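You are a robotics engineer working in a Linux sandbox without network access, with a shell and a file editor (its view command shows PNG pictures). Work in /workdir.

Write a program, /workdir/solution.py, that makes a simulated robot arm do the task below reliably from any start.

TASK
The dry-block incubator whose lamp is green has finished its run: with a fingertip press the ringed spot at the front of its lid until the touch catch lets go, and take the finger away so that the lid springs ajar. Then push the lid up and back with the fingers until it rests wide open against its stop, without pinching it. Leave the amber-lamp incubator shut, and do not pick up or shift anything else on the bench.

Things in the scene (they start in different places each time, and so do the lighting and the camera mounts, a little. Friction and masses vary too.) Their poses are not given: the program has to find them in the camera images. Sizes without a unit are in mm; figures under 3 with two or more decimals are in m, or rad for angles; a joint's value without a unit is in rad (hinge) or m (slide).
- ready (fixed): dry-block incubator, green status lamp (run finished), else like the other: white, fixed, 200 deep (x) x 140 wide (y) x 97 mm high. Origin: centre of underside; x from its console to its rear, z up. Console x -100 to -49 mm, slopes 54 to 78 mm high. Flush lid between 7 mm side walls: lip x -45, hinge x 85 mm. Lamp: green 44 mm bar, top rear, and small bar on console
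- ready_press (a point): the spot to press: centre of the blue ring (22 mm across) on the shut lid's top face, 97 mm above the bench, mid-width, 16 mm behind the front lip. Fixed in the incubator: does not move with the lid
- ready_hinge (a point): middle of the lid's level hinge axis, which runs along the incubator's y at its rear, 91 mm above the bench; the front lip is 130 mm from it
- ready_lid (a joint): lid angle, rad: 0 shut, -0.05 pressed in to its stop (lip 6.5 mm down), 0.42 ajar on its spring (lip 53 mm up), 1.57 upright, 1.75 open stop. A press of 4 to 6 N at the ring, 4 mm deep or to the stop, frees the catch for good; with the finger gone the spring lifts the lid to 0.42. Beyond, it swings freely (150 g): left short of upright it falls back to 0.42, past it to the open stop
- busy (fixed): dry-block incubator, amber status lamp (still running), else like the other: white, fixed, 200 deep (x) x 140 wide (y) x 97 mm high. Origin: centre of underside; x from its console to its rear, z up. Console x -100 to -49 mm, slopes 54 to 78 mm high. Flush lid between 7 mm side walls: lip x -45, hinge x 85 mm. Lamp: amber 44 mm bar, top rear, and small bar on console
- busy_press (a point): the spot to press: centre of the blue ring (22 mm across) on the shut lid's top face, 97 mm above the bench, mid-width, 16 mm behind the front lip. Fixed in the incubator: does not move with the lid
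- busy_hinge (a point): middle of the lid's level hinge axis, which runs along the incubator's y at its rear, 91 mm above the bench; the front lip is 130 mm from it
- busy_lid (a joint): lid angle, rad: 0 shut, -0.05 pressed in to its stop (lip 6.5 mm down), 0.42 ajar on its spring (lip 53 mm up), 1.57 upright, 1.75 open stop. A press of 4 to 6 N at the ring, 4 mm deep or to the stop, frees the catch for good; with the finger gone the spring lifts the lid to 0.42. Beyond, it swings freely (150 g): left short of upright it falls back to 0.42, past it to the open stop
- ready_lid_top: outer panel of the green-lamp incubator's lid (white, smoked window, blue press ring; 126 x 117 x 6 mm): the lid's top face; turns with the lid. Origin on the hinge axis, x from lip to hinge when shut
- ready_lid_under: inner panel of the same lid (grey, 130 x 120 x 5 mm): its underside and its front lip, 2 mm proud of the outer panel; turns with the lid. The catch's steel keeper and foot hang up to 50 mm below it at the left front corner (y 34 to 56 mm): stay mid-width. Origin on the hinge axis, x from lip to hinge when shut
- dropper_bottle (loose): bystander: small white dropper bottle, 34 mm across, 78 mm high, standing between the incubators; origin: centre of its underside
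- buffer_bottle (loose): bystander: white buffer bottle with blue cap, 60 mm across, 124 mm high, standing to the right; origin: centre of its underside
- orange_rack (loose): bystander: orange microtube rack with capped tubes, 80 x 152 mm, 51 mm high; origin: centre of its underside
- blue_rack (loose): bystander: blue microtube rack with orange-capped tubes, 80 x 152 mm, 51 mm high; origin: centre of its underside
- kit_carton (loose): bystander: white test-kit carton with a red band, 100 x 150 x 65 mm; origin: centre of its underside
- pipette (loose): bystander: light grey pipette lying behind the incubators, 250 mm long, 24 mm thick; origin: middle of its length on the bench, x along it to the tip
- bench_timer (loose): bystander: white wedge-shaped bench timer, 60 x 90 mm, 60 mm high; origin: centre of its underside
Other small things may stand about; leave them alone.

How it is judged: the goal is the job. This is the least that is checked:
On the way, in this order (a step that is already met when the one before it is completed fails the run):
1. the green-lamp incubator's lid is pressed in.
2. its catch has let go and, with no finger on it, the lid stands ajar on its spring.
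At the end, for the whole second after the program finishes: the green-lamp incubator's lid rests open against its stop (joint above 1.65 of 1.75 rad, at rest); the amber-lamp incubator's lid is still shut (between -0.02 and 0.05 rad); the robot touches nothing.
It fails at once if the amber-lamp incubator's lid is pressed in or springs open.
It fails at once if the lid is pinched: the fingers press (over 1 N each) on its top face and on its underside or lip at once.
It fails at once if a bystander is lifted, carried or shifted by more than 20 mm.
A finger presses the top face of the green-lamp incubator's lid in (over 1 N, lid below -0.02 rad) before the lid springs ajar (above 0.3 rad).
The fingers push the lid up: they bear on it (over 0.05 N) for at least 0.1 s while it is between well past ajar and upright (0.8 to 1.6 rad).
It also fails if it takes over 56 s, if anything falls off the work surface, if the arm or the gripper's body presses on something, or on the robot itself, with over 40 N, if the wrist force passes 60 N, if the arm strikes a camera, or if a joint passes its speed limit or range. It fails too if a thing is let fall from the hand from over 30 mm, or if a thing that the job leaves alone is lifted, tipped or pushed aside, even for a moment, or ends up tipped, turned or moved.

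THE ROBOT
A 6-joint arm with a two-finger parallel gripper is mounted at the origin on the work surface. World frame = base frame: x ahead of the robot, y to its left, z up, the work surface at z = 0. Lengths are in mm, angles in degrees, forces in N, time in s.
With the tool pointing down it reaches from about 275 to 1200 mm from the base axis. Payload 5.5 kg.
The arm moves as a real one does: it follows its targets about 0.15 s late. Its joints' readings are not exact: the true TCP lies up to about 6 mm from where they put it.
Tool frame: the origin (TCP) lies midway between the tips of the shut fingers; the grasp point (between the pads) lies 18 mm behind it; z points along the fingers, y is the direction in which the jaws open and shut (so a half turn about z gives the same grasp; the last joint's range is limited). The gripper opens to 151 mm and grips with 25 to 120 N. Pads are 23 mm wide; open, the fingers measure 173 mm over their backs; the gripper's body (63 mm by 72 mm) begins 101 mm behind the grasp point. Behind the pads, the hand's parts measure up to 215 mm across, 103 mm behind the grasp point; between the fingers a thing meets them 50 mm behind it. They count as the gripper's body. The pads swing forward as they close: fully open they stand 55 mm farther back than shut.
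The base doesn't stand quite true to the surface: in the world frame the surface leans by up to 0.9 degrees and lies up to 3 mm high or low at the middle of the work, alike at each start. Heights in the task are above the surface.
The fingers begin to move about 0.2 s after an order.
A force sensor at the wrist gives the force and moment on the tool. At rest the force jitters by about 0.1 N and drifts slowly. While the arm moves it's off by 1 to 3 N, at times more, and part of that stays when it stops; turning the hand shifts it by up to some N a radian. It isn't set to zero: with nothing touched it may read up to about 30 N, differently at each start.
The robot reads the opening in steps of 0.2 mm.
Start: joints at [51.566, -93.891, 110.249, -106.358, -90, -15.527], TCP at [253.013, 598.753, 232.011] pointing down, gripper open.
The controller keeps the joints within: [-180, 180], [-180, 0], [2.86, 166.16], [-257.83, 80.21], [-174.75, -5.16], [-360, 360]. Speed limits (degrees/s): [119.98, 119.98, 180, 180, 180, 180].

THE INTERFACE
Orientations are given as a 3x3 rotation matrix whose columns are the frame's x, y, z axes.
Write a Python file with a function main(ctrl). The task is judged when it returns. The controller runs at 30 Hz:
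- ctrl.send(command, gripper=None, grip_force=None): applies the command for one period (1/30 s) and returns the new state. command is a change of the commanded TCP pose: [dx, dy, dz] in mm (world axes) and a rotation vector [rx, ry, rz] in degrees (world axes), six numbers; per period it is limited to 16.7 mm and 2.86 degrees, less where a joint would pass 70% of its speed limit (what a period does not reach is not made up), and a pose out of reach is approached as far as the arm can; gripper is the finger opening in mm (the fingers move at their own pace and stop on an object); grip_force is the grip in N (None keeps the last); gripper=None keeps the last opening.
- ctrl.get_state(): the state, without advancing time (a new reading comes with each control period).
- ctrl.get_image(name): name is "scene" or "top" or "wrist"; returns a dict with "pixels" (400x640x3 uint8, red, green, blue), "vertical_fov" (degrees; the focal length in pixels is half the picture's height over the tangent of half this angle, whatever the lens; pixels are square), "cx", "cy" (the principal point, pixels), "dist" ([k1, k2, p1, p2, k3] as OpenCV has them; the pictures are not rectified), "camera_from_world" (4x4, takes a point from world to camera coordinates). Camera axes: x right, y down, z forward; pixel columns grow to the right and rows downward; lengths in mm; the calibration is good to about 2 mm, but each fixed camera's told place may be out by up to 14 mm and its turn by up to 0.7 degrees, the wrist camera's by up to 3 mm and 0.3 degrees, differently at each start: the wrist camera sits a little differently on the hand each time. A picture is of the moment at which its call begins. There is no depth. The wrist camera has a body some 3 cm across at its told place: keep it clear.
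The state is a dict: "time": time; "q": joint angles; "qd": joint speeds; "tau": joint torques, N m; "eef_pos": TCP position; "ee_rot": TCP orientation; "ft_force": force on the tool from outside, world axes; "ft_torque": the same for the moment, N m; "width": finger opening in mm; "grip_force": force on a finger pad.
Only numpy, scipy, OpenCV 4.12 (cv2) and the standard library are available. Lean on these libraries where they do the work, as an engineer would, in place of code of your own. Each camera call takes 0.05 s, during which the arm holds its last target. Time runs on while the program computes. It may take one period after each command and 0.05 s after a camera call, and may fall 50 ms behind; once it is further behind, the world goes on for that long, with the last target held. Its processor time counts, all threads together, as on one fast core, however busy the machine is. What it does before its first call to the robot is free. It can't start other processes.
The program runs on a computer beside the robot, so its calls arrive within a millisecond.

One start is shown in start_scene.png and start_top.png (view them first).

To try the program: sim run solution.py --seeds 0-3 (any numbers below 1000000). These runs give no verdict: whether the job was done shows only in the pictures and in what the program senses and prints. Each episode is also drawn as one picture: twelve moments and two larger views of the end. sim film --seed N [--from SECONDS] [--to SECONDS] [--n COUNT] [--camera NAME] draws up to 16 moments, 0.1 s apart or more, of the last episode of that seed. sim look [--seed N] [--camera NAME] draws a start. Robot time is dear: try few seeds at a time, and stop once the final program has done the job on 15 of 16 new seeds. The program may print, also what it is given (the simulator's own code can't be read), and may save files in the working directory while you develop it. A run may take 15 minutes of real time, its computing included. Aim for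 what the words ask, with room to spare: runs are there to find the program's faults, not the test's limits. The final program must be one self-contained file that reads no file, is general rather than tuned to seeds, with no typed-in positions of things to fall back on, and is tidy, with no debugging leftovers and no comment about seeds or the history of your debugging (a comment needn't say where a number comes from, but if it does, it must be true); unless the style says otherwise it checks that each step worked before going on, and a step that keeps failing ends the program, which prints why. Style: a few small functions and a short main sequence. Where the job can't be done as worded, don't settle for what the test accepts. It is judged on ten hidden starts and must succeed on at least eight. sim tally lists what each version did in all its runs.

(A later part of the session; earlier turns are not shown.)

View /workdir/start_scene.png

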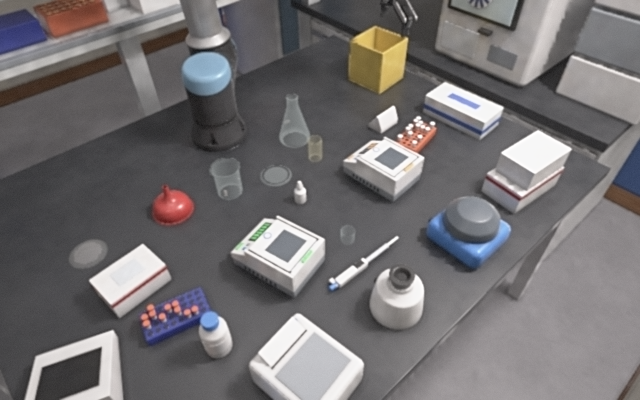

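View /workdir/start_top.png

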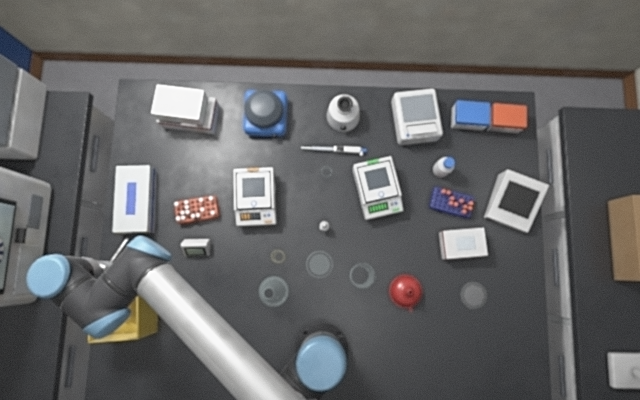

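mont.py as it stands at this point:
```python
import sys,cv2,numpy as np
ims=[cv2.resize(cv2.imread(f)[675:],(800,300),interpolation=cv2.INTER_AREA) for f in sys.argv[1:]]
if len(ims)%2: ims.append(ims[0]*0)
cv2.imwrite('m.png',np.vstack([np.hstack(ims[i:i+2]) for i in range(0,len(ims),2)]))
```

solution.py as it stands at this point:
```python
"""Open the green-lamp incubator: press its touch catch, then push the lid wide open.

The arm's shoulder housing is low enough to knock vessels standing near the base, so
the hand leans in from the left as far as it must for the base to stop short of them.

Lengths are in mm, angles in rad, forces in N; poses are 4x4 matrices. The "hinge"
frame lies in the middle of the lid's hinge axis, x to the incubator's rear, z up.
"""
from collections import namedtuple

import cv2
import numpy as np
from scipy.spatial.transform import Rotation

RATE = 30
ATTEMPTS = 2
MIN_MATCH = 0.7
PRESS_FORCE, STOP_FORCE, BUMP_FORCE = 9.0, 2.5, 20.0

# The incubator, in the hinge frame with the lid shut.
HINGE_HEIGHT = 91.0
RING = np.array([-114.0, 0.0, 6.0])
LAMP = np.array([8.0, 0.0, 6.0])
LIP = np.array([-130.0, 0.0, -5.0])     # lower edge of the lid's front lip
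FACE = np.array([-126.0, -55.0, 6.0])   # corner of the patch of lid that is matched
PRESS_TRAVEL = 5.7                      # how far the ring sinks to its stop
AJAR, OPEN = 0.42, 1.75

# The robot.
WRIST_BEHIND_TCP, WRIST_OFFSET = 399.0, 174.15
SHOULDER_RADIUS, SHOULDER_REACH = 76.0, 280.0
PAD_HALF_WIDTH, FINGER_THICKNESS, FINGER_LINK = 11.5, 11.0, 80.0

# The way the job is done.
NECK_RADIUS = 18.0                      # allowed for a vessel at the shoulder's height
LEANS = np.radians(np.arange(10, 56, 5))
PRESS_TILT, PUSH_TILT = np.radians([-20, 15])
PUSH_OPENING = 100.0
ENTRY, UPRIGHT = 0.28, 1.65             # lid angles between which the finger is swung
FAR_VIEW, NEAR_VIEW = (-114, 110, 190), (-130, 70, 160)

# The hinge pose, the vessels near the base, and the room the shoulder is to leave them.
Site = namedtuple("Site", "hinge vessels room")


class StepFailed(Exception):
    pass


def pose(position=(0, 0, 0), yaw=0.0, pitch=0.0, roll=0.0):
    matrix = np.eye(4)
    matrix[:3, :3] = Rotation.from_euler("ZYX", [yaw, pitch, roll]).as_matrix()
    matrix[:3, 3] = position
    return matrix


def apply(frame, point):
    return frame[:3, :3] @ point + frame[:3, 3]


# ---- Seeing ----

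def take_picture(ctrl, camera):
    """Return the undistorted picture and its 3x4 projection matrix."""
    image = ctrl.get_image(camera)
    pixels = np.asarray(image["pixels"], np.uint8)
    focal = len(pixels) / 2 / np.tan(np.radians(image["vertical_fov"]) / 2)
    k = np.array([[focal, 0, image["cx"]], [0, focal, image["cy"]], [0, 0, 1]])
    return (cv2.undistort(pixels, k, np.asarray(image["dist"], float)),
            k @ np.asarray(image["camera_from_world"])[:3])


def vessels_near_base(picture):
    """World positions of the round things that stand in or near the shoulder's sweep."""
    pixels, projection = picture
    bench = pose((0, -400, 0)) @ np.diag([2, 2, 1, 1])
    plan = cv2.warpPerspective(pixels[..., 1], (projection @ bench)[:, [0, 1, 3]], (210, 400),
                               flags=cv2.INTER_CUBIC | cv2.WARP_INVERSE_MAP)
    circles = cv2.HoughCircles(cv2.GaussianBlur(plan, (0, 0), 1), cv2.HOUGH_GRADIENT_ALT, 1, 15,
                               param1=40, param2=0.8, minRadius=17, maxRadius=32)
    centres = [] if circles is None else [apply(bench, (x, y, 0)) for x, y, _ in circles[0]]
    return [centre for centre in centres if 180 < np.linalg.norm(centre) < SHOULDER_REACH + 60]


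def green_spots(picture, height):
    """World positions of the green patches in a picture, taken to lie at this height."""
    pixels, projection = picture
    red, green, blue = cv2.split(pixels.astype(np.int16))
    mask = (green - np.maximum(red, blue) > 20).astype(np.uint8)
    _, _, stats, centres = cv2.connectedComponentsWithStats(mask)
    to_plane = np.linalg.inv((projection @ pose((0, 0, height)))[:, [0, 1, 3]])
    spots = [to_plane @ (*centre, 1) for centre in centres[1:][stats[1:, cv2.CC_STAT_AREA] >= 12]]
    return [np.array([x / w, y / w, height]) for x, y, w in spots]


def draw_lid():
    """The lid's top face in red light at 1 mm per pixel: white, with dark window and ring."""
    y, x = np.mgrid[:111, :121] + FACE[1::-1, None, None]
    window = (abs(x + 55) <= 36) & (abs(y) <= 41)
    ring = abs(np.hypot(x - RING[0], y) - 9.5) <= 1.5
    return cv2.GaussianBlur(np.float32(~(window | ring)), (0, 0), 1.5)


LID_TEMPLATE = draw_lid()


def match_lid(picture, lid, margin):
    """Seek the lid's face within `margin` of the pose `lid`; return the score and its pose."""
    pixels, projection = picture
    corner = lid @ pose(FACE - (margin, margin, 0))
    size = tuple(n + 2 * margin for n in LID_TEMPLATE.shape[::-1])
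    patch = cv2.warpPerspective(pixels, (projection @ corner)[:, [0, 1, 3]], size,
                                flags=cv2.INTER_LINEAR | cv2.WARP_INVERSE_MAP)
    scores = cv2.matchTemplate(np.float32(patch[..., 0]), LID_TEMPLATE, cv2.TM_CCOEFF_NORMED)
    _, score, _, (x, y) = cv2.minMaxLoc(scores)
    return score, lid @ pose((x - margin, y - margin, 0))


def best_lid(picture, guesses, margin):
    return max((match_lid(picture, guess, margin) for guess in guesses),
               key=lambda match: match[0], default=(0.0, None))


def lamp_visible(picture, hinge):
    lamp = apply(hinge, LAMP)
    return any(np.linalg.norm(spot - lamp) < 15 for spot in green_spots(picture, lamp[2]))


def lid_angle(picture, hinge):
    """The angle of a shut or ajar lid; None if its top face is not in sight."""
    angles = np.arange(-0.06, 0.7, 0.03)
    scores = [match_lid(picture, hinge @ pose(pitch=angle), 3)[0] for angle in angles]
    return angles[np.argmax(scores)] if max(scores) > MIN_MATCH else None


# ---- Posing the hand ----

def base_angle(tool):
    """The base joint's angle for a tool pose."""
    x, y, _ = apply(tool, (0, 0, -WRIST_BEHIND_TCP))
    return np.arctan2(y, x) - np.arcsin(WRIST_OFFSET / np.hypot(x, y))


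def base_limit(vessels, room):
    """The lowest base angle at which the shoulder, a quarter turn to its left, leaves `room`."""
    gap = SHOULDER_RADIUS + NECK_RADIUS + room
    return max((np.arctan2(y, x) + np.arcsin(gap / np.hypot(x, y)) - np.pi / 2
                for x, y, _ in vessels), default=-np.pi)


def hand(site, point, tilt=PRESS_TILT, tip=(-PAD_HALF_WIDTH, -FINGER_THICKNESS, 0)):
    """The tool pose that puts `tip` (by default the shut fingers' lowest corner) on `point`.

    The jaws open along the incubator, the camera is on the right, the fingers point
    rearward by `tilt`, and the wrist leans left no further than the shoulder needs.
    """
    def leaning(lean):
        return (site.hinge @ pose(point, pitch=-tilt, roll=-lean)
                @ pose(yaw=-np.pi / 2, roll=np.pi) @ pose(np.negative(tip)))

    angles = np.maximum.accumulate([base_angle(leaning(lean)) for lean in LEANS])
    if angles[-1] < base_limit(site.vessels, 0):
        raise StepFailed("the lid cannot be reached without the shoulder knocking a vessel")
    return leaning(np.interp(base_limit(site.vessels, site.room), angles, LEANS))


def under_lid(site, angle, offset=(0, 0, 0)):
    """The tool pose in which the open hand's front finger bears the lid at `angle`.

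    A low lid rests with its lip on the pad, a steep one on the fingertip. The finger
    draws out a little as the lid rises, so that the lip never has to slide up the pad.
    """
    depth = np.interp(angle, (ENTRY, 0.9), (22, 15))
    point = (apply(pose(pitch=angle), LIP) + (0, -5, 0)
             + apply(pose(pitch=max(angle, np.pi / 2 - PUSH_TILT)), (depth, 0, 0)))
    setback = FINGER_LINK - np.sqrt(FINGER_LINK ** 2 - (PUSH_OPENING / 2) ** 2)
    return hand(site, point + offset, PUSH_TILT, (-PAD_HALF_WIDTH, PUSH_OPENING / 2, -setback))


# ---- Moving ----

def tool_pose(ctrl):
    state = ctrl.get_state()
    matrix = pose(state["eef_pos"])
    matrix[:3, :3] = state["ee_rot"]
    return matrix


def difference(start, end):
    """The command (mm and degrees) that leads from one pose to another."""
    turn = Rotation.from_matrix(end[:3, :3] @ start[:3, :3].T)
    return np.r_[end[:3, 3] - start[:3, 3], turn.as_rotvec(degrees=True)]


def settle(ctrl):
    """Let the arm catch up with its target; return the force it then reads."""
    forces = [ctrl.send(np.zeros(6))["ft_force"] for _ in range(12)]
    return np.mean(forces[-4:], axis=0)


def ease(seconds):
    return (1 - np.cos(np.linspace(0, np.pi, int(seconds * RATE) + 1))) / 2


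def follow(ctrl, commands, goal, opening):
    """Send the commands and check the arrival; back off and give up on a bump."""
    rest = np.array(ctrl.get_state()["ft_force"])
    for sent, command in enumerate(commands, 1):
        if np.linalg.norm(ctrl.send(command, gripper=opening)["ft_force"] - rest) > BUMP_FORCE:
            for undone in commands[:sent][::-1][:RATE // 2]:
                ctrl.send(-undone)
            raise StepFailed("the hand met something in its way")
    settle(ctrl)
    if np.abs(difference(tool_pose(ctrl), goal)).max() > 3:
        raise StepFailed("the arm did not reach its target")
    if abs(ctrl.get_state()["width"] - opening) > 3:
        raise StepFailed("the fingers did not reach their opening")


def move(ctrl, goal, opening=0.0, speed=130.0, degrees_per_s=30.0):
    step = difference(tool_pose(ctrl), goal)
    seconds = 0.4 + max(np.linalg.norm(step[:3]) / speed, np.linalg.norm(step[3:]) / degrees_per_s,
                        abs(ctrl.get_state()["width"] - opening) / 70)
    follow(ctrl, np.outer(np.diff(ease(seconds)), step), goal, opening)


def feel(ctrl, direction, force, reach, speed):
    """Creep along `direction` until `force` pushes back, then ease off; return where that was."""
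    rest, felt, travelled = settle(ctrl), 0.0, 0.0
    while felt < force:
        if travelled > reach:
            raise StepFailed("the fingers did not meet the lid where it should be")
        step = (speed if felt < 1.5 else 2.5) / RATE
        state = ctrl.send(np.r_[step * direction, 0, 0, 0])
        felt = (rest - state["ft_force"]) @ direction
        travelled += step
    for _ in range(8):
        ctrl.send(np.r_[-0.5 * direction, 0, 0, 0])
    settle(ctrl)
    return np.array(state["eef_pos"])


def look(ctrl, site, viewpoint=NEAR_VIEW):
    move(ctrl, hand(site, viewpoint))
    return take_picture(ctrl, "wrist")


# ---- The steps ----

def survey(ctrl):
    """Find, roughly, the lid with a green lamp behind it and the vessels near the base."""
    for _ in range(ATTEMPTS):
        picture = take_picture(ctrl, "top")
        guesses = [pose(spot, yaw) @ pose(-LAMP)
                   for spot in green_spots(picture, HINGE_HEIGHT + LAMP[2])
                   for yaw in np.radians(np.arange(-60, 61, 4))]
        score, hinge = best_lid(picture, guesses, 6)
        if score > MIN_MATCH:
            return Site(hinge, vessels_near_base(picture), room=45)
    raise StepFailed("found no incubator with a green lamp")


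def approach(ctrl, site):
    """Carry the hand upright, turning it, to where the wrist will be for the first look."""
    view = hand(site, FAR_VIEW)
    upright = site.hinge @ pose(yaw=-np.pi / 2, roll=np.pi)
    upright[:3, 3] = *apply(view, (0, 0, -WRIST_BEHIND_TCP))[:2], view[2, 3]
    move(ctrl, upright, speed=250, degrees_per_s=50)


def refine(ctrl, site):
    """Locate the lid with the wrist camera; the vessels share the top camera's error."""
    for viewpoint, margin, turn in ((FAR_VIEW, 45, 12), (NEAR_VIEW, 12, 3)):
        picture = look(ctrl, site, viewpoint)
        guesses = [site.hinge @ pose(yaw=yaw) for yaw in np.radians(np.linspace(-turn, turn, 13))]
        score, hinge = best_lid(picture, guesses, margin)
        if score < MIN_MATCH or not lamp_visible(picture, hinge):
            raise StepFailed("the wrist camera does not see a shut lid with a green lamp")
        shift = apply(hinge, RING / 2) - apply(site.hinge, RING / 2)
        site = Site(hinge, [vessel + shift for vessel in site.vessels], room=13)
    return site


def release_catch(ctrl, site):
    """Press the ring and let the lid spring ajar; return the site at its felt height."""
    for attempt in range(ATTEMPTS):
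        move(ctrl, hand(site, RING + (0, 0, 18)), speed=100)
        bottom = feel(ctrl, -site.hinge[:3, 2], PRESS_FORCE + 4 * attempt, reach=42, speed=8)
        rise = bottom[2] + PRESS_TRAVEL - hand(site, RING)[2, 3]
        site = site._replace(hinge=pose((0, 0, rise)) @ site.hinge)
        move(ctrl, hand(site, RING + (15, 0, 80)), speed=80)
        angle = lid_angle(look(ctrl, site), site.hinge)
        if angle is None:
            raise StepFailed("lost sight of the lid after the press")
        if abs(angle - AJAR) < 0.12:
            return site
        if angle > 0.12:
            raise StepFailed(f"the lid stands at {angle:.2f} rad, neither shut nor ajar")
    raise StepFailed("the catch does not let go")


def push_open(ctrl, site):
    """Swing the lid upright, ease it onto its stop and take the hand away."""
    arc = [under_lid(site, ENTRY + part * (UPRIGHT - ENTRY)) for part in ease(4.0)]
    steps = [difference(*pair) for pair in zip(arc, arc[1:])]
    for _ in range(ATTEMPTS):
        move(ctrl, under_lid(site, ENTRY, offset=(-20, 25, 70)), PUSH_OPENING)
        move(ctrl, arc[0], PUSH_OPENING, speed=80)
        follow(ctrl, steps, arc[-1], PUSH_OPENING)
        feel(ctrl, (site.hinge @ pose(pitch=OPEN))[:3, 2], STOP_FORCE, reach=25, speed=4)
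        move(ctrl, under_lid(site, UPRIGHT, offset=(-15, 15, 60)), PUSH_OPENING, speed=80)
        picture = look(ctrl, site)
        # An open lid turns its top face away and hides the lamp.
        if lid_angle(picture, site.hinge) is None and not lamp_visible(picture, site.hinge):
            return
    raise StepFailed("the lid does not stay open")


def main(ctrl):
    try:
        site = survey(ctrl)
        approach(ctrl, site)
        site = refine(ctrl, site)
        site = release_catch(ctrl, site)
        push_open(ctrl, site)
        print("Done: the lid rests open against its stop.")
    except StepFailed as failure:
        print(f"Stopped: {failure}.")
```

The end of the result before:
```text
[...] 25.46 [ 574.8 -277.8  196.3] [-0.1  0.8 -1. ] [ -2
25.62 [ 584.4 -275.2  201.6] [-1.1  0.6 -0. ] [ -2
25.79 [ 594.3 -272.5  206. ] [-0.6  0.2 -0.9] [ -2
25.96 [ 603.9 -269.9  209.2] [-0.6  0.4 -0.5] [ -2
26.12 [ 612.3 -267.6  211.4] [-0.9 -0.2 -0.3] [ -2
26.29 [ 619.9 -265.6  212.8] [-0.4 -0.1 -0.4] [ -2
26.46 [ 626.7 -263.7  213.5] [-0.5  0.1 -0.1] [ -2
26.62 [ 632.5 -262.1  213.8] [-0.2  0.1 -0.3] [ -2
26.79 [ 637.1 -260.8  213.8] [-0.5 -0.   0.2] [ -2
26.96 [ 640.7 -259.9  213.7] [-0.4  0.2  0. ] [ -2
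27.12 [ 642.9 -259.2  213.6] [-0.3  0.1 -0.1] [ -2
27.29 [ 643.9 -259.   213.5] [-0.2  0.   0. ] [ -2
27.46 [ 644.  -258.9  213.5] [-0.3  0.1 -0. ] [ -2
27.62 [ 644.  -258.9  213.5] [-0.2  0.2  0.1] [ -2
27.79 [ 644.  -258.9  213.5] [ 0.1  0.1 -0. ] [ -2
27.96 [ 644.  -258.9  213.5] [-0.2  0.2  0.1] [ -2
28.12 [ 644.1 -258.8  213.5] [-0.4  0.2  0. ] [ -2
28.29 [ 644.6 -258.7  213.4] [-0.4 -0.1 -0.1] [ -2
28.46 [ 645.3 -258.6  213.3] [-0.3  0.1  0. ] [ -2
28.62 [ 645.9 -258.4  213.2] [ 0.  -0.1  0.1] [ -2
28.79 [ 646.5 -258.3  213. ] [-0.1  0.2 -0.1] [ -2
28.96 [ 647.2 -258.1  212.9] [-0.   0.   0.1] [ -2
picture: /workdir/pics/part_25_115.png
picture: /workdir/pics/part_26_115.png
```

```bash
cd /workdir; python3 - <<'E'
s=open('solution.py').read()
s=s.replace('ENTRY, UPRIGHT = 0.28, 1.65','ENTRY, UPRIGHT = 0.34, 1.65').replace('(ENTRY, 0.9), (22, 15)','(ENTRY, 0.7), (18.5, 14)')
s=s.replace('offset=(-20, 25, 70)','offset=(-28, 30, 65)').replace('base_limit(site.vessels, 0)','base_limit(site.vessels, 4)')
s=s.replace('''        site = release_catch(ctrl, site)
''','''        under_lid(site, ENTRY)  # gives up, with the lid still shut, if the push is out of reach
        site = release_catch(ctrl, site)
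''')
open('solution.py','w').write(s)
h=open('hook.py').read()
h=h.replace("    import os\n","    import os\n    e=[x for x in L['ev'] if x[0]=='release_catch']\n    if e:\n        F=np.array([s['ft_force'] for s in L['s'][e[0][2]:e[0][2]+280]]);print('entry+arc Fmax',np.linalg.norm(F-F[0],axis=1).max().round(1))\n",1)
open('hook.py','w').write(h)
E
cat solution.py hook.py > dev.py; for s in 115 103 92 44; do sim run dev.py --seeds $s; done; sim tally | tail -2|head -1; python3 mont.py $(ls -t pics/film_* | head -4 | tac)
```

View /workdir/m.png

```text
seed 115: ran (37.28 s, 0.12 s of it while the program computed)
  peaks (forces smoothed over 0.04 s; joint_speed as a share of its limit): {'wrist_N': 11.28, 'joint_speed': 0.38}
  printed:
    0.1 match 0.98 [ 470.1 -274.1   97. ] 16.0
    6.3 match 1.00 [ 474.9 -277.1   97. ] 14.0
    7.5 match 1.00 [ 474.9 -277.1   97. ] 14.5
    15.5 feel travel 18.9 Fmax 12.1
    19.0 lid_angle 0.42
      ring z 98.4 vessels [array([305.2,   9.6,   0. ]), array([203.2, 177.6,   0. ]), array([ 269.2, -144.4,    0. ])] limit -25.5
    27.6 follow travel 153.7 Fmax 1.4
    32.0 feel travel 9.4 Fmax 4.7
    36.0 lid_angle None
    Done: the lid rests open against its stop.
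    entry+arc Fmax 1.7
    q [ -25.5 -114.   110.2 -208.4 -125.7  -15.5] [ 51.6 -84.2 154.2 -96.2 -90.   57.7] lean 56.0
seed 115 drawn, picture: /workdir/pics/film_28_115.png
1 run
seed 103: ran (37.62 s, 0.13 s of it while the program computed)
  peaks (forces smoothed over 0.04 s; joint_speed as a share of its limit): {'wrist_N': 11.52, 'joint_speed': 0.36}
  printed:
    0.1 match 0.98 [ 552.8 -246.    97. ] 16.0
    6.0 match 0.99 [ 549.9 -276.    97. ] 16.0
    7.4 match 0.99 [ 549.9 -276.    97. ] 16.0
    15.6 feel travel 20.0 Fmax 11.8
    19.1 lid_angle 0.42
      ring z 97.3 vessels [array([303.1,  14.1,   0. ]), array([199.1, 178.1,   0. ]), array([ 265.1, -143.9,    0. ])] limit -24.6
    27.6 follow travel 153.8 Fmax 1.5
    32.4 feel travel 10.6 Fmax 4.0
    36.3 lid_angle None
    Done: the lid rests open against its stop.
    entry+arc Fmax 1.7
    q [ -24.6 -107.8  109.5 -196.7 -121.8  -15.5] [ 51.6 -84.3 146.8 -96.9 -90.   58.5] lean 51.0
seed 103 drawn, picture: /workdir/pics/film_29_103.png
1 run
seed 92: ran (37.44 s, 0.12 s of it while the program computed)
  peaks (forces smoothed over 0.04 s; joint_speed as a share of its limit): {'wrist_N': 10.53, 'joint_speed': 0.26}
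  printed:
    0.1 match 0.98 [ 459.9 -145.    97. ] -8.0
    6.3 match 1.00 [ 476.3 -164.5   97. ] -8.0
    7.7 match 1.00 [ 476.3 -164.5   97. ] -8.0
    15.8 feel travel 20.3 Fmax 10.7
    19.3 lid_angle 0.42
      ring z 97.0 vessels [array([304.4,  14.5,   0. ]), array([204.4, 180.5,   0. ]), array([ 268.4, -137.5,    0. ])] limit -25.5
    27.7 follow travel 155.4 Fmax 1.7
    32.2 feel travel 9.7 Fmax 4.2
    36.1 lid_angle None
    Done: the lid rests open against its stop.
    entry+arc Fmax 1.7
    q [ -25.4 -113.8  107.9 -149.6 -109.2  -15.5] [ 51.6 -90.8 142.1 -81.3 -90.   85.3] lean 28.0
seed 92 drawn, picture: /workdir/pics/film_30_92.png
1 run
seed 44: ran (36.17 s, 0.12 s of it while the program computed)
  peaks (forces smoothed over 0.04 s; joint_speed as a share of its limit): {'wrist_N': 9.95, 'joint_speed': 0.29}
  printed:
    0.1 match 0.97 [494.7 174.2  97. ] 20.0
    5.6 match 0.99 [490.3 171.4  97. ] 22.0
    6.9 match 0.99 [490.3 171.4  97. ] 21.5
    15.3 feel travel 23.1 Fmax 10.7
    18.8 lid_angle 0.42
      ring z 94.1 vessels [array([311.1,  16.6,   0. ]), array([209.1, 182.6,   0. ]), array([ 273.1, -137.4,    0. ])] limit -26.2
    27.2 follow travel 156.1 Fmax 1.8
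    30.9 feel travel 6.6 Fmax 4.4
    34.9 lid_angle None
    Done: the lid rests open against its stop.
    entry+arc Fmax 1.8
    q [   3.2 -112.3  102.3 -141.7 -104.   -15.5] [ 51.6 -88.4 139.  -79.9 -90.   89. ] lean 22.0
seed 44 drawn, picture: /workdir/pics/film_31_44.png
1 run
version 9, dev.py: 4 runs, on seeds 44,92,103,115; peak wrist force 12 N, highest fall 0 mm, largest shift of a thing to be left alone 0 mm
```

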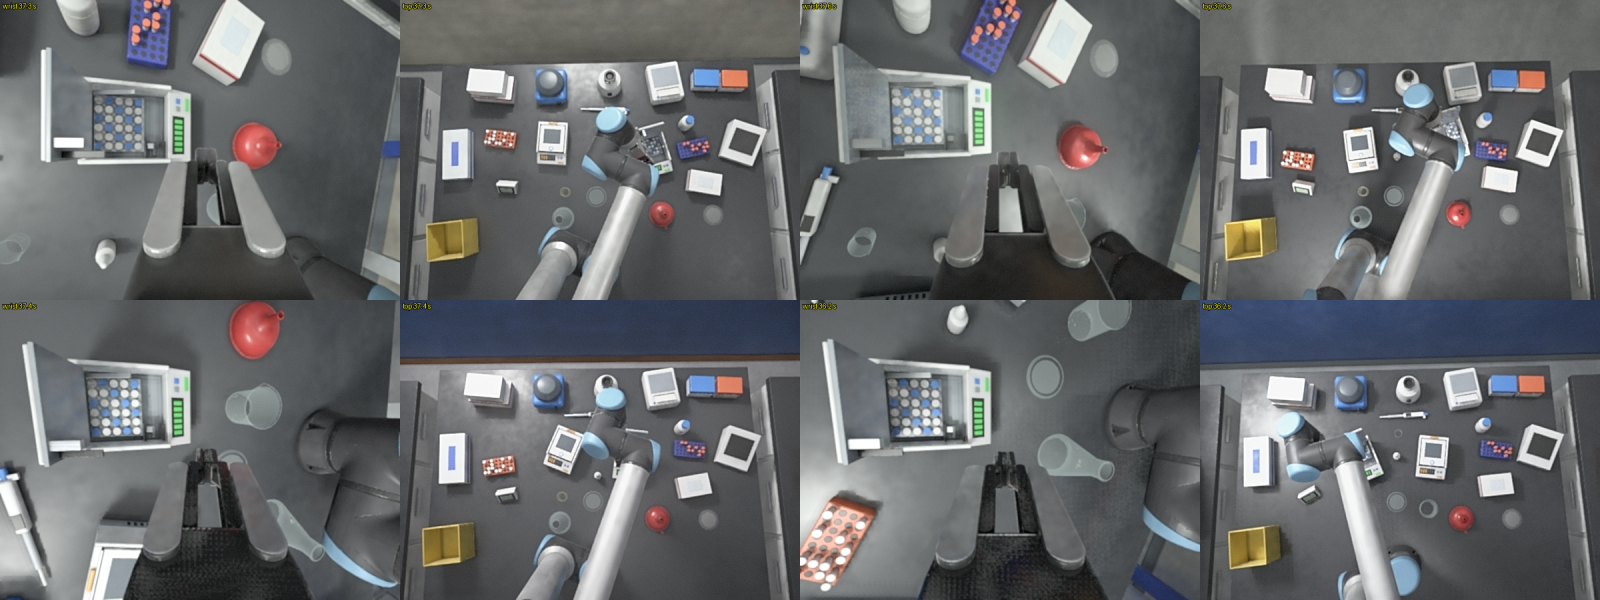

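```bash
cd /workdir; sim run dev.py --seeds 15; cat > t10.py <<'E'
import pickle,glob,numpy as np,solution as S
class C:
    def get_image(s,n): return s.im
c=C()
for f in sorted(glob.glob('d/log_*'))[-5:]:
    L=pickle.load(open(f,'rb'));P=[]
    for n,i in L['im']: c.im=i;P.append(S.take_picture(c,n))
    c.im=L['im'][0][1];h=S.survey(c).hinge
    h=S.best_lid(P[2],[h@S.pose(yaw=t) for t in np.radians(np.arange(-6,6,.5))],45)[1]
    print([(S.lid_angle(p,h) and round(S.lid_angle(p,h),2),[round(S.match_lid(p,h@S.pose(pitch=a),3)[0],2) for a in (0,.42)],S.lamp_visible(p,h)) for p in P[2:]])
E
python3 t10.py
```

```text
seed 15: ran (36.83 s, 0.12 s of it while the program computed)
  peaks (forces smoothed over 0.04 s; joint_speed as a share of its limit): {'wrist_N': 10.55, 'joint_speed': 0.31}
  printed:
    0.1 match 0.98 [533.8 274.   97. ] -20.0
    6.4 match 0.99 [544.7 266.4  97. ] -22.0
    7.7 match 0.99 [544.  264.5  97. ] -21.0
    16.4 feel travel 24.9 Fmax 10.9
    19.9 lid_angle 0.42
      ring z 92.4 vessels [array([311.8,  11.6,   0. ]), array([209.8, 179.6,   0. ]), array([ 271.8, -142.4,    0. ])] limit -26.6
    28.2 follow travel 156.1 Fmax 1.6
    31.6 feel travel 5.2 Fmax 4.6
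    35.5 lid_angle None
    Done: the lid rests open against its stop.
    entry+arc Fmax 1.5
    q [   7.6  -94.    87.6 -130.  -107.4  -15.5] [ 51.6 -79.3 125.  -76.2 -86.6 131.9] lean 22.0
seed 15 drawn, picture: /workdir/pics/film_32_15.png
1 run
[(np.float64(0.0), [1.0, 0.87], True), (np.float64(0.42), [0.87, 0.97], True), (None, [-0.02, 0.05], False)]
[(np.float64(0.03), [0.99, 0.88], True), (np.float64(0.42), [0.9, 0.99], True), (None, [-0.44, -0.24], False)]
[(np.float64(0.0), [1.0, 0.86], True), (np.float64(0.42), [0.9, 0.99], True), (None, [-0.26, -0.28], False)]
[(np.float64(-0.03), [0.99, 0.87], True), (np.float64(0.42), [0.88, 0.99], True), (None, [-0.06, -0.13], False)]
[(np.float64(-0.03), [0.99, 0.84], True), (np.float64(0.42), [0.91, 0.99], True), (None, [-0.17, -0.16], False)]
```

```bash
cd /workdir; sim run solution.py --seeds 2000-2007 | grep -v -e drawn -e printed; sim tally | tail -1; python3 mont.py pics/film_*_200[0-7].png
```

View /workdir/m.png

```text
seed 2000: ran (36.86 s, 0.11 s of it while the program computed)
  peaks (forces smoothed over 0.04 s; joint_speed as a share of its limit): {'wrist_N': 11.17, 'joint_speed': 0.3}
    Done: the lid rests open against its stop.
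seed 2001: ran (36.53 s, 0.11 s of it while the program computed)
  peaks (forces smoothed over 0.04 s; joint_speed as a share of its limit): {'wrist_N': 11.69, 'joint_speed': 0.36}
    Done: the lid rests open against its stop.
seed 2002: ran (37.04 s, 0.06 s of it while the program computed)
  peaks (forces smoothed over 0.04 s; joint_speed as a share of its limit): {'wrist_N': 10.9, 'joint_speed': 0.27}
    Done: the lid rests open against its stop.
seed 2003: ran (37.29 s, 0.11 s of it while the program computed)
  peaks (forces smoothed over 0.04 s; joint_speed as a share of its limit): {'wrist_N': 10.87, 'joint_speed': 0.38}
    Done: the lid rests open against its stop.
seed 2004: ran (36.86 s, 0.11 s of it while the program computed)
  peaks (forces smoothed over 0.04 s; joint_speed as a share of its limit): {'wrist_N': 11.43, 'joint_speed': 0.35}
    Done: the lid rests open against its stop.
seed 2005: ran (37.44 s, 0.06 s of it while the program computed)
  peaks (forces smoothed over 0.04 s; joint_speed as a share of its limit): {'wrist_N': 9.72, 'joint_speed': 0.29}
    Done: the lid rests open against its stop.
seed 2006: ran (36.86 s, 0.11 s of it while the program computed)
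  peaks (forces smoothed over 0.04 s; joint_speed as a share of its limit): {'wrist_N': 10.0, 'joint_speed': 0.3}
    Done: the lid rests open against its stop.
seed 2007: ran (37.37 s, 0.05 s of it while the program computed)
  peaks (forces smoothed over 0.04 s; joint_speed as a share of its limit): {'wrist_N': 10.76, 'joint_speed': 0.31}
    Done: the lid rests open against its stop.
8 run
version 10, solution.py as it stands: 8 runs, on seeds 2000-2007; peak wrist force 12 N, highest fall 0 mm, largest shift of a thing to be left alone 0 mm
```

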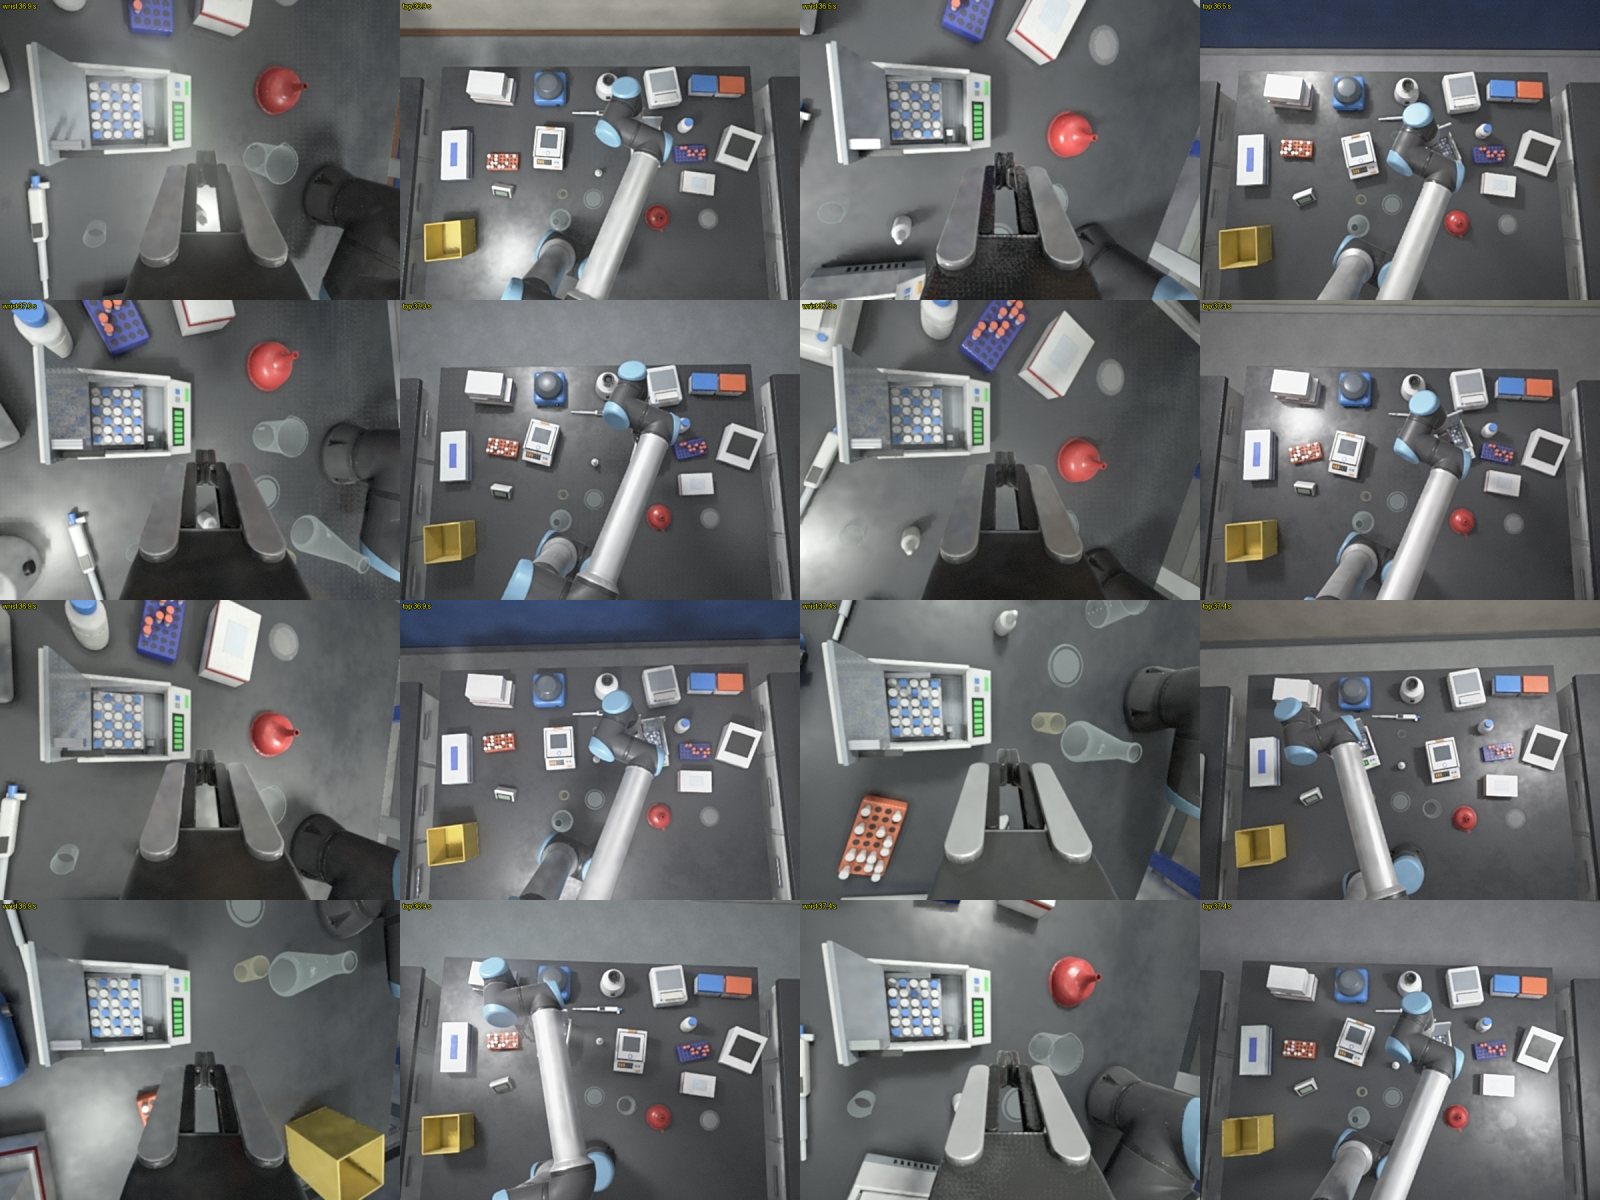

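```bash
cd /workdir; sim run solution.py --seeds 2008-2015 | grep -v -e drawn -e printed; sim tally | tail -1; python3 mont.py pics/film_*_200[89].png pics/film_*_201[0-5].png; sed -n '1,45p;135,330p' solution.py
```

View /workdir/m.png

```text
seed 2008: ran (37.29 s, 0.11 s of it while the program computed)
  peaks (forces smoothed over 0.04 s; joint_speed as a share of its limit): {'wrist_N': 10.55, 'joint_speed': 0.56}
    Done: the lid rests open against its stop.
seed 2009: ran (37.59 s, 0.11 s of it while the program computed)
  peaks (forces smoothed over 0.04 s; joint_speed as a share of its limit): {'wrist_N': 10.43, 'joint_speed': 0.31}
    Done: the lid rests open against its stop.
seed 2010: ran (37.27 s, 0.05 s of it while the program computed)
  peaks (forces smoothed over 0.04 s; joint_speed as a share of its limit): {'wrist_N': 10.06, 'joint_speed': 0.31}
    Done: the lid rests open against its stop.
seed 2011: ran (37.7 s, 0.05 s of it while the program computed)
  peaks (forces smoothed over 0.04 s; joint_speed as a share of its limit): {'wrist_N': 10.31, 'joint_speed': 0.28}
    Done: the lid rests open against its stop.
seed 2012: ran (36.77 s, 0.05 s of it while the program computed)
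  peaks (forces smoothed over 0.04 s; joint_speed as a share of its limit): {'wrist_N': 10.81, 'joint_speed': 0.29}
    Done: the lid rests open against its stop.
seed 2013: ran (37.03 s, 0.05 s of it while the program computed)
  peaks (forces smoothed over 0.04 s; joint_speed as a share of its limit): {'wrist_N': 10.89, 'joint_speed': 0.32}
    Done: the lid rests open against its stop.
seed 2014: ran (37.67 s, 0.05 s of it while the program computed)
  peaks (forces smoothed over 0.04 s; joint_speed as a share of its limit): {'wrist_N': 9.81, 'joint_speed': 0.3}
    Done: the lid rests open against its stop.
seed 2015: ran (8.42 s)
  peaks (forces smoothed over 0.04 s; joint_speed as a share of its limit): {'wrist_N': 0.66, 'joint_speed': 0.35}
    Stopped: the lid cannot be reached without the shoulder knocking a vessel.
8 run
version 10, solution.py as it stands: 16 runs, on seeds 2000-2015; peak wrist force 12 N, highest fall 0 mm, largest shift of a thing to be left alone 0 mm
"""Open the green-lamp incubator: press its touch catch, then push the lid wide open.

The arm's shoulder housing is low enough to knock vessels standing near the base, so
the hand leans in from the left as far as it must for the base to stop short of them.

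Lengths are in mm, angles in rad, forces in N; poses are 4x4 matrices. The "hinge"
frame lies in the middle of the lid's hinge axis, x to the incubator's rear, z up.
"""
from collections import namedtuple

import cv2
import numpy as np
from scipy.spatial.transform import Rotation

RATE = 30
ATTEMPTS = 2
MIN_MATCH = 0.7
PRESS_FORCE, STOP_FORCE, BUMP_FORCE = 9.0, 2.5, 20.0

# The incubator, in the hinge frame with the lid shut.
HINGE_HEIGHT = 91.0
RING = np.array([-114.0, 0.0, 6.0])
LAMP = np.array([8.0, 0.0, 6.0])
LIP = np.array([-130.0, 0.0, -5.0])     # lower edge of the lid's front lip
FACE = np.array([-126.0, -55.0, 6.0])   # corner of the patch of lid that is matched
PRESS_TRAVEL = 5.7                      # how far the ring sinks to its stop
AJAR, OPEN = 0.42, 1.75

# The robot.
WRIST_BEHIND_TCP, WRIST_OFFSET = 399.0, 174.15
SHOULDER_RADIUS, SHOULDER_REACH = 76.0, 280.0
PAD_HALF_WIDTH, FINGER_THICKNESS, FINGER_LINK = 11.5, 11.0, 80.0

# The way the job is done.
NECK_RADIUS = 18.0                      # allowed for a vessel at the shoulder's height
LEANS = np.radians(np.arange(10, 56, 5))
PRESS_TILT, PUSH_TILT = np.radians([-20, 15])
PUSH_OPENING = 100.0
ENTRY, UPRIGHT = 0.34, 1.65             # lid angles between which the finger is swung
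FAR_VIEW, NEAR_VIEW = (-114, 110, 190), (-130, 70, 160)

# The hinge pose, the vessels near the base, and the room the shoulder is to leave them.
Site = namedtuple("Site", "hinge vessels room")



# ---- Posing the hand ----

def base_angle(tool):
    """The base joint's angle for a tool pose."""
    x, y, _ = apply(tool, (0, 0, -WRIST_BEHIND_TCP))
    return np.arctan2(y, x) - np.arcsin(WRIST_OFFSET / np.hypot(x, y))


def base_limit(vessels, room):
    """The lowest base angle at which the shoulder, a quarter turn to its left, leaves `room`."""
    gap = SHOULDER_RADIUS + NECK_RADIUS + room
    return max((np.arctan2(y, x) + np.arcsin(gap / np.hypot(x, y)) - np.pi / 2
                for x, y, _ in vessels), default=-np.pi)


def hand(site, point, tilt=PRESS_TILT, tip=(-PAD_HALF_WIDTH, -FINGER_THICKNESS, 0)):
    """The tool pose that puts `tip` (by default the shut fingers' lowest corner) on `point`.

    The jaws open along the incubator, the camera is on the right, the fingers point
    rearward by `tilt`, and the wrist leans left no further than the shoulder needs.
    """
    def leaning(lean):
        return (site.hinge @ pose(point, pitch=-tilt, roll=-lean)
                @ pose(yaw=-np.pi / 2, roll=np.pi) @ pose(np.negative(tip)))

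    angles = np.maximum.accumulate([base_angle(leaning(lean)) for lean in LEANS])
    if angles[-1] < base_limit(site.vessels, 4):
        raise StepFailed("the lid cannot be reached without the shoulder knocking a vessel")
    return leaning(np.interp(base_limit(site.vessels, site.room), angles, LEANS))


def under_lid(site, angle, offset=(0, 0, 0)):
    """The tool pose in which the open hand's front finger bears the lid at `angle`.

    A low lid rests with its lip on the pad, a steep one on the fingertip. The finger
    draws out a little as the lid rises, so that the lip never has to slide up the pad.
    """
    depth = np.interp(angle, (ENTRY, 0.7), (18.5, 14))
    point = (apply(pose(pitch=angle), LIP) + (0, -5, 0)
             + apply(pose(pitch=max(angle, np.pi / 2 - PUSH_TILT)), (depth, 0, 0)))
    setback = FINGER_LINK - np.sqrt(FINGER_LINK ** 2 - (PUSH_OPENING / 2) ** 2)
    return hand(site, point + offset, PUSH_TILT, (-PAD_HALF_WIDTH, PUSH_OPENING / 2, -setback))


# ---- Moving ----

def tool_pose(ctrl):
    state = ctrl.get_state()
    matrix = pose(state["eef_pos"])
    matrix[:3, :3] = state["ee_rot"]
    return matrix


def difference(start, end):
    """The command (mm and degrees) that leads from one pose to another."""
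    turn = Rotation.from_matrix(end[:3, :3] @ start[:3, :3].T)
    return np.r_[end[:3, 3] - start[:3, 3], turn.as_rotvec(degrees=True)]


def settle(ctrl):
    """Let the arm catch up with its target; return the force it then reads."""
    forces = [ctrl.send(np.zeros(6))["ft_force"] for _ in range(12)]
    return np.mean(forces[-4:], axis=0)


def ease(seconds):
    return (1 - np.cos(np.linspace(0, np.pi, int(seconds * RATE) + 1))) / 2


def follow(ctrl, commands, goal, opening):
    """Send the commands and check the arrival; back off and give up on a bump."""
    rest = np.array(ctrl.get_state()["ft_force"])
    for sent, command in enumerate(commands, 1):
        if np.linalg.norm(ctrl.send(command, gripper=opening)["ft_force"] - rest) > BUMP_FORCE:
            for undone in commands[:sent][::-1][:RATE // 2]:
                ctrl.send(-undone)
            raise StepFailed("the hand met something in its way")
    settle(ctrl)
    if np.abs(difference(tool_pose(ctrl), goal)).max() > 3:
        raise StepFailed("the arm did not reach its target")
    if abs(ctrl.get_state()["width"] - opening) > 3:
        raise StepFailed("the fingers did not reach their opening")


def move(ctrl, goal, opening=0.0, speed=130.0, degrees_per_s=30.0):
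    step = difference(tool_pose(ctrl), goal)
    seconds = 0.4 + max(np.linalg.norm(step[:3]) / speed, np.linalg.norm(step[3:]) / degrees_per_s,
                        abs(ctrl.get_state()["width"] - opening) / 70)
    follow(ctrl, np.outer(np.diff(ease(seconds)), step), goal, opening)


def feel(ctrl, direction, force, reach, speed):
    """Creep along `direction` until `force` pushes back, then ease off; return where that was."""
    rest, felt, travelled = settle(ctrl), 0.0, 0.0
    while felt < force:
        if travelled > reach:
            raise StepFailed("the fingers did not meet the lid where it should be")
        step = (speed if felt < 1.5 else 2.5) / RATE
        state = ctrl.send(np.r_[step * direction, 0, 0, 0])
        felt = (rest - state["ft_force"]) @ direction
        travelled += step
    for _ in range(8):
        ctrl.send(np.r_[-0.5 * direction, 0, 0, 0])
    settle(ctrl)
    return np.array(state["eef_pos"])


def look(ctrl, site, viewpoint=NEAR_VIEW):
    move(ctrl, hand(site, viewpoint))
    return take_picture(ctrl, "wrist")


# ---- The steps ----

def survey(ctrl):
    """Find, roughly, the lid with a green lamp behind it and the vessels near the base."""
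    for _ in range(ATTEMPTS):
        picture = take_picture(ctrl, "top")
        guesses = [pose(spot, yaw) @ pose(-LAMP)
                   for spot in green_spots(picture, HINGE_HEIGHT + LAMP[2])
                   for yaw in np.radians(np.arange(-60, 61, 4))]
        score, hinge = best_lid(picture, guesses, 6)
        if score > MIN_MATCH:
            return Site(hinge, vessels_near_base(picture), room=45)
    raise StepFailed("found no incubator with a green lamp")


def approach(ctrl, site):
    """Carry the hand upright, turning it, to where the wrist will be for the first look."""
    view = hand(site, FAR_VIEW)
    upright = site.hinge @ pose(yaw=-np.pi / 2, roll=np.pi)
    upright[:3, 3] = *apply(view, (0, 0, -WRIST_BEHIND_TCP))[:2], view[2, 3]
    move(ctrl, upright, speed=250, degrees_per_s=50)


def refine(ctrl, site):
    """Locate the lid with the wrist camera; the vessels share the top camera's error."""
    for viewpoint, margin, turn in ((FAR_VIEW, 45, 12), (NEAR_VIEW, 12, 3)):
        picture = look(ctrl, site, viewpoint)
        guesses = [site.hinge @ pose(yaw=yaw) for yaw in np.radians(np.linspace(-turn, turn, 13))]
        score, hinge = best_lid(picture, guesses, margin)
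        if score < MIN_MATCH or not lamp_visible(picture, hinge):
            raise StepFailed("the wrist camera does not see a shut lid with a green lamp")
        shift = apply(hinge, RING / 2) - apply(site.hinge, RING / 2)
        site = Site(hinge, [vessel + shift for vessel in site.vessels], room=13)
    return site


def release_catch(ctrl, site):
    """Press the ring and let the lid spring ajar; return the site at its felt height."""
    for attempt in range(ATTEMPTS):
        move(ctrl, hand(site, RING + (0, 0, 18)), speed=100)
        bottom = feel(ctrl, -site.hinge[:3, 2], PRESS_FORCE + 4 * attempt, reach=42, speed=8)
        rise = bottom[2] + PRESS_TRAVEL - hand(site, RING)[2, 3]
        site = site._replace(hinge=pose((0, 0, rise)) @ site.hinge)
        move(ctrl, hand(site, RING + (15, 0, 80)), speed=80)
        angle = lid_angle(look(ctrl, site), site.hinge)
        if angle is None:
            raise StepFailed("lost sight of the lid after the press")
        if abs(angle - AJAR) < 0.12:
            return site
        if angle > 0.12:
            raise StepFailed(f"the lid stands at {angle:.2f} rad, neither shut nor ajar")
    raise StepFailed("the catch does not let go")


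def push_open(ctrl, site):
    """Swing the lid upright, ease it onto its stop and take the hand away."""
    arc = [under_lid(site, ENTRY + part * (UPRIGHT - ENTRY)) for part in ease(4.0)]
    steps = [difference(*pair) for pair in zip(arc, arc[1:])]
    for _ in range(ATTEMPTS):
        move(ctrl, under_lid(site, ENTRY, offset=(-28, 30, 65)), PUSH_OPENING)
        move(ctrl, arc[0], PUSH_OPENING, speed=80)
        follow(ctrl, steps, arc[-1], PUSH_OPENING)
        feel(ctrl, (site.hinge @ pose(pitch=OPEN))[:3, 2], STOP_FORCE, reach=25, speed=4)
        move(ctrl, under_lid(site, UPRIGHT, offset=(-15, 15, 60)), PUSH_OPENING, speed=80)
        picture = look(ctrl, site)
        # An open lid turns its top face away and hides the lamp.
        if lid_angle(picture, site.hinge) is None and not lamp_visible(picture, site.hinge):
            return
    raise StepFailed("the lid does not stay open")


def main(ctrl):
    try:
        site = survey(ctrl)
        approach(ctrl, site)
        site = refine(ctrl, site)
        under_lid(site, ENTRY)  # gives up, with the lid still shut, if the push is out of reach
        site = release_catch(ctrl, site)
        push_open(ctrl, site)
        print("Done: the lid rests open against its stop.")
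    except StepFailed as failure:
        print(f"Stopped: {failure}.")
```

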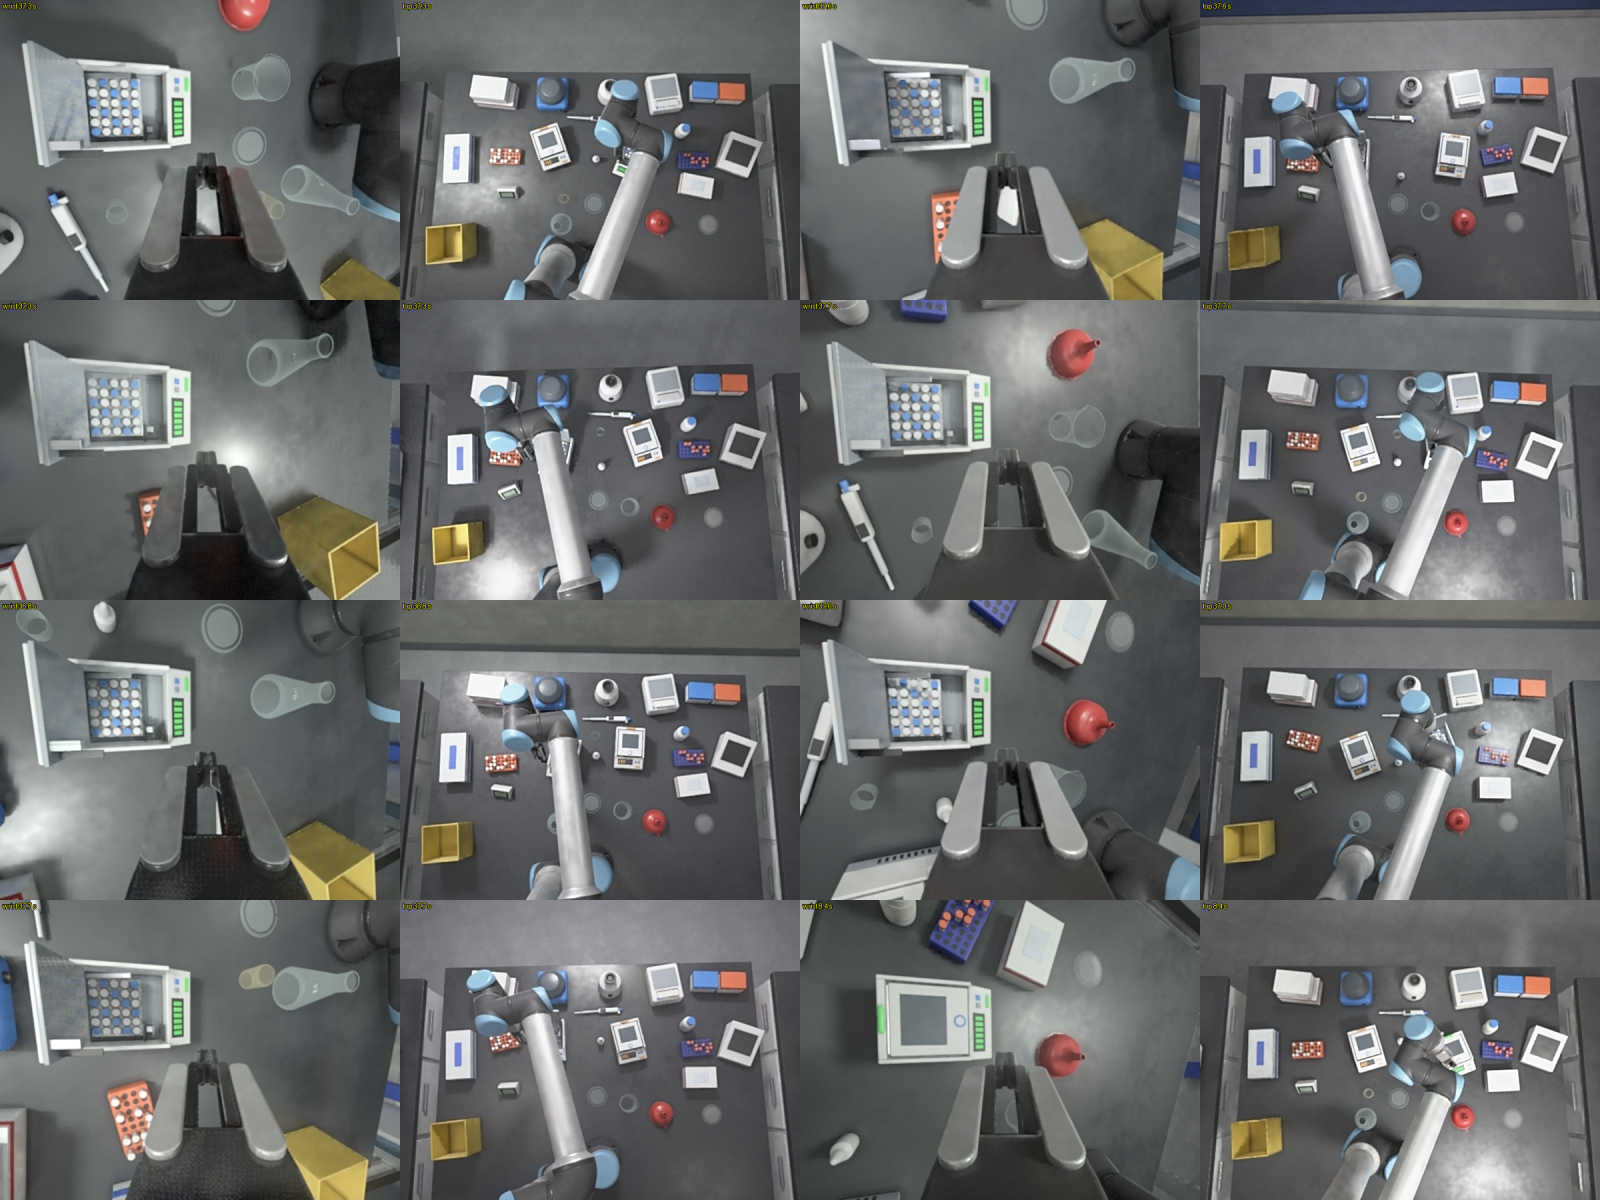

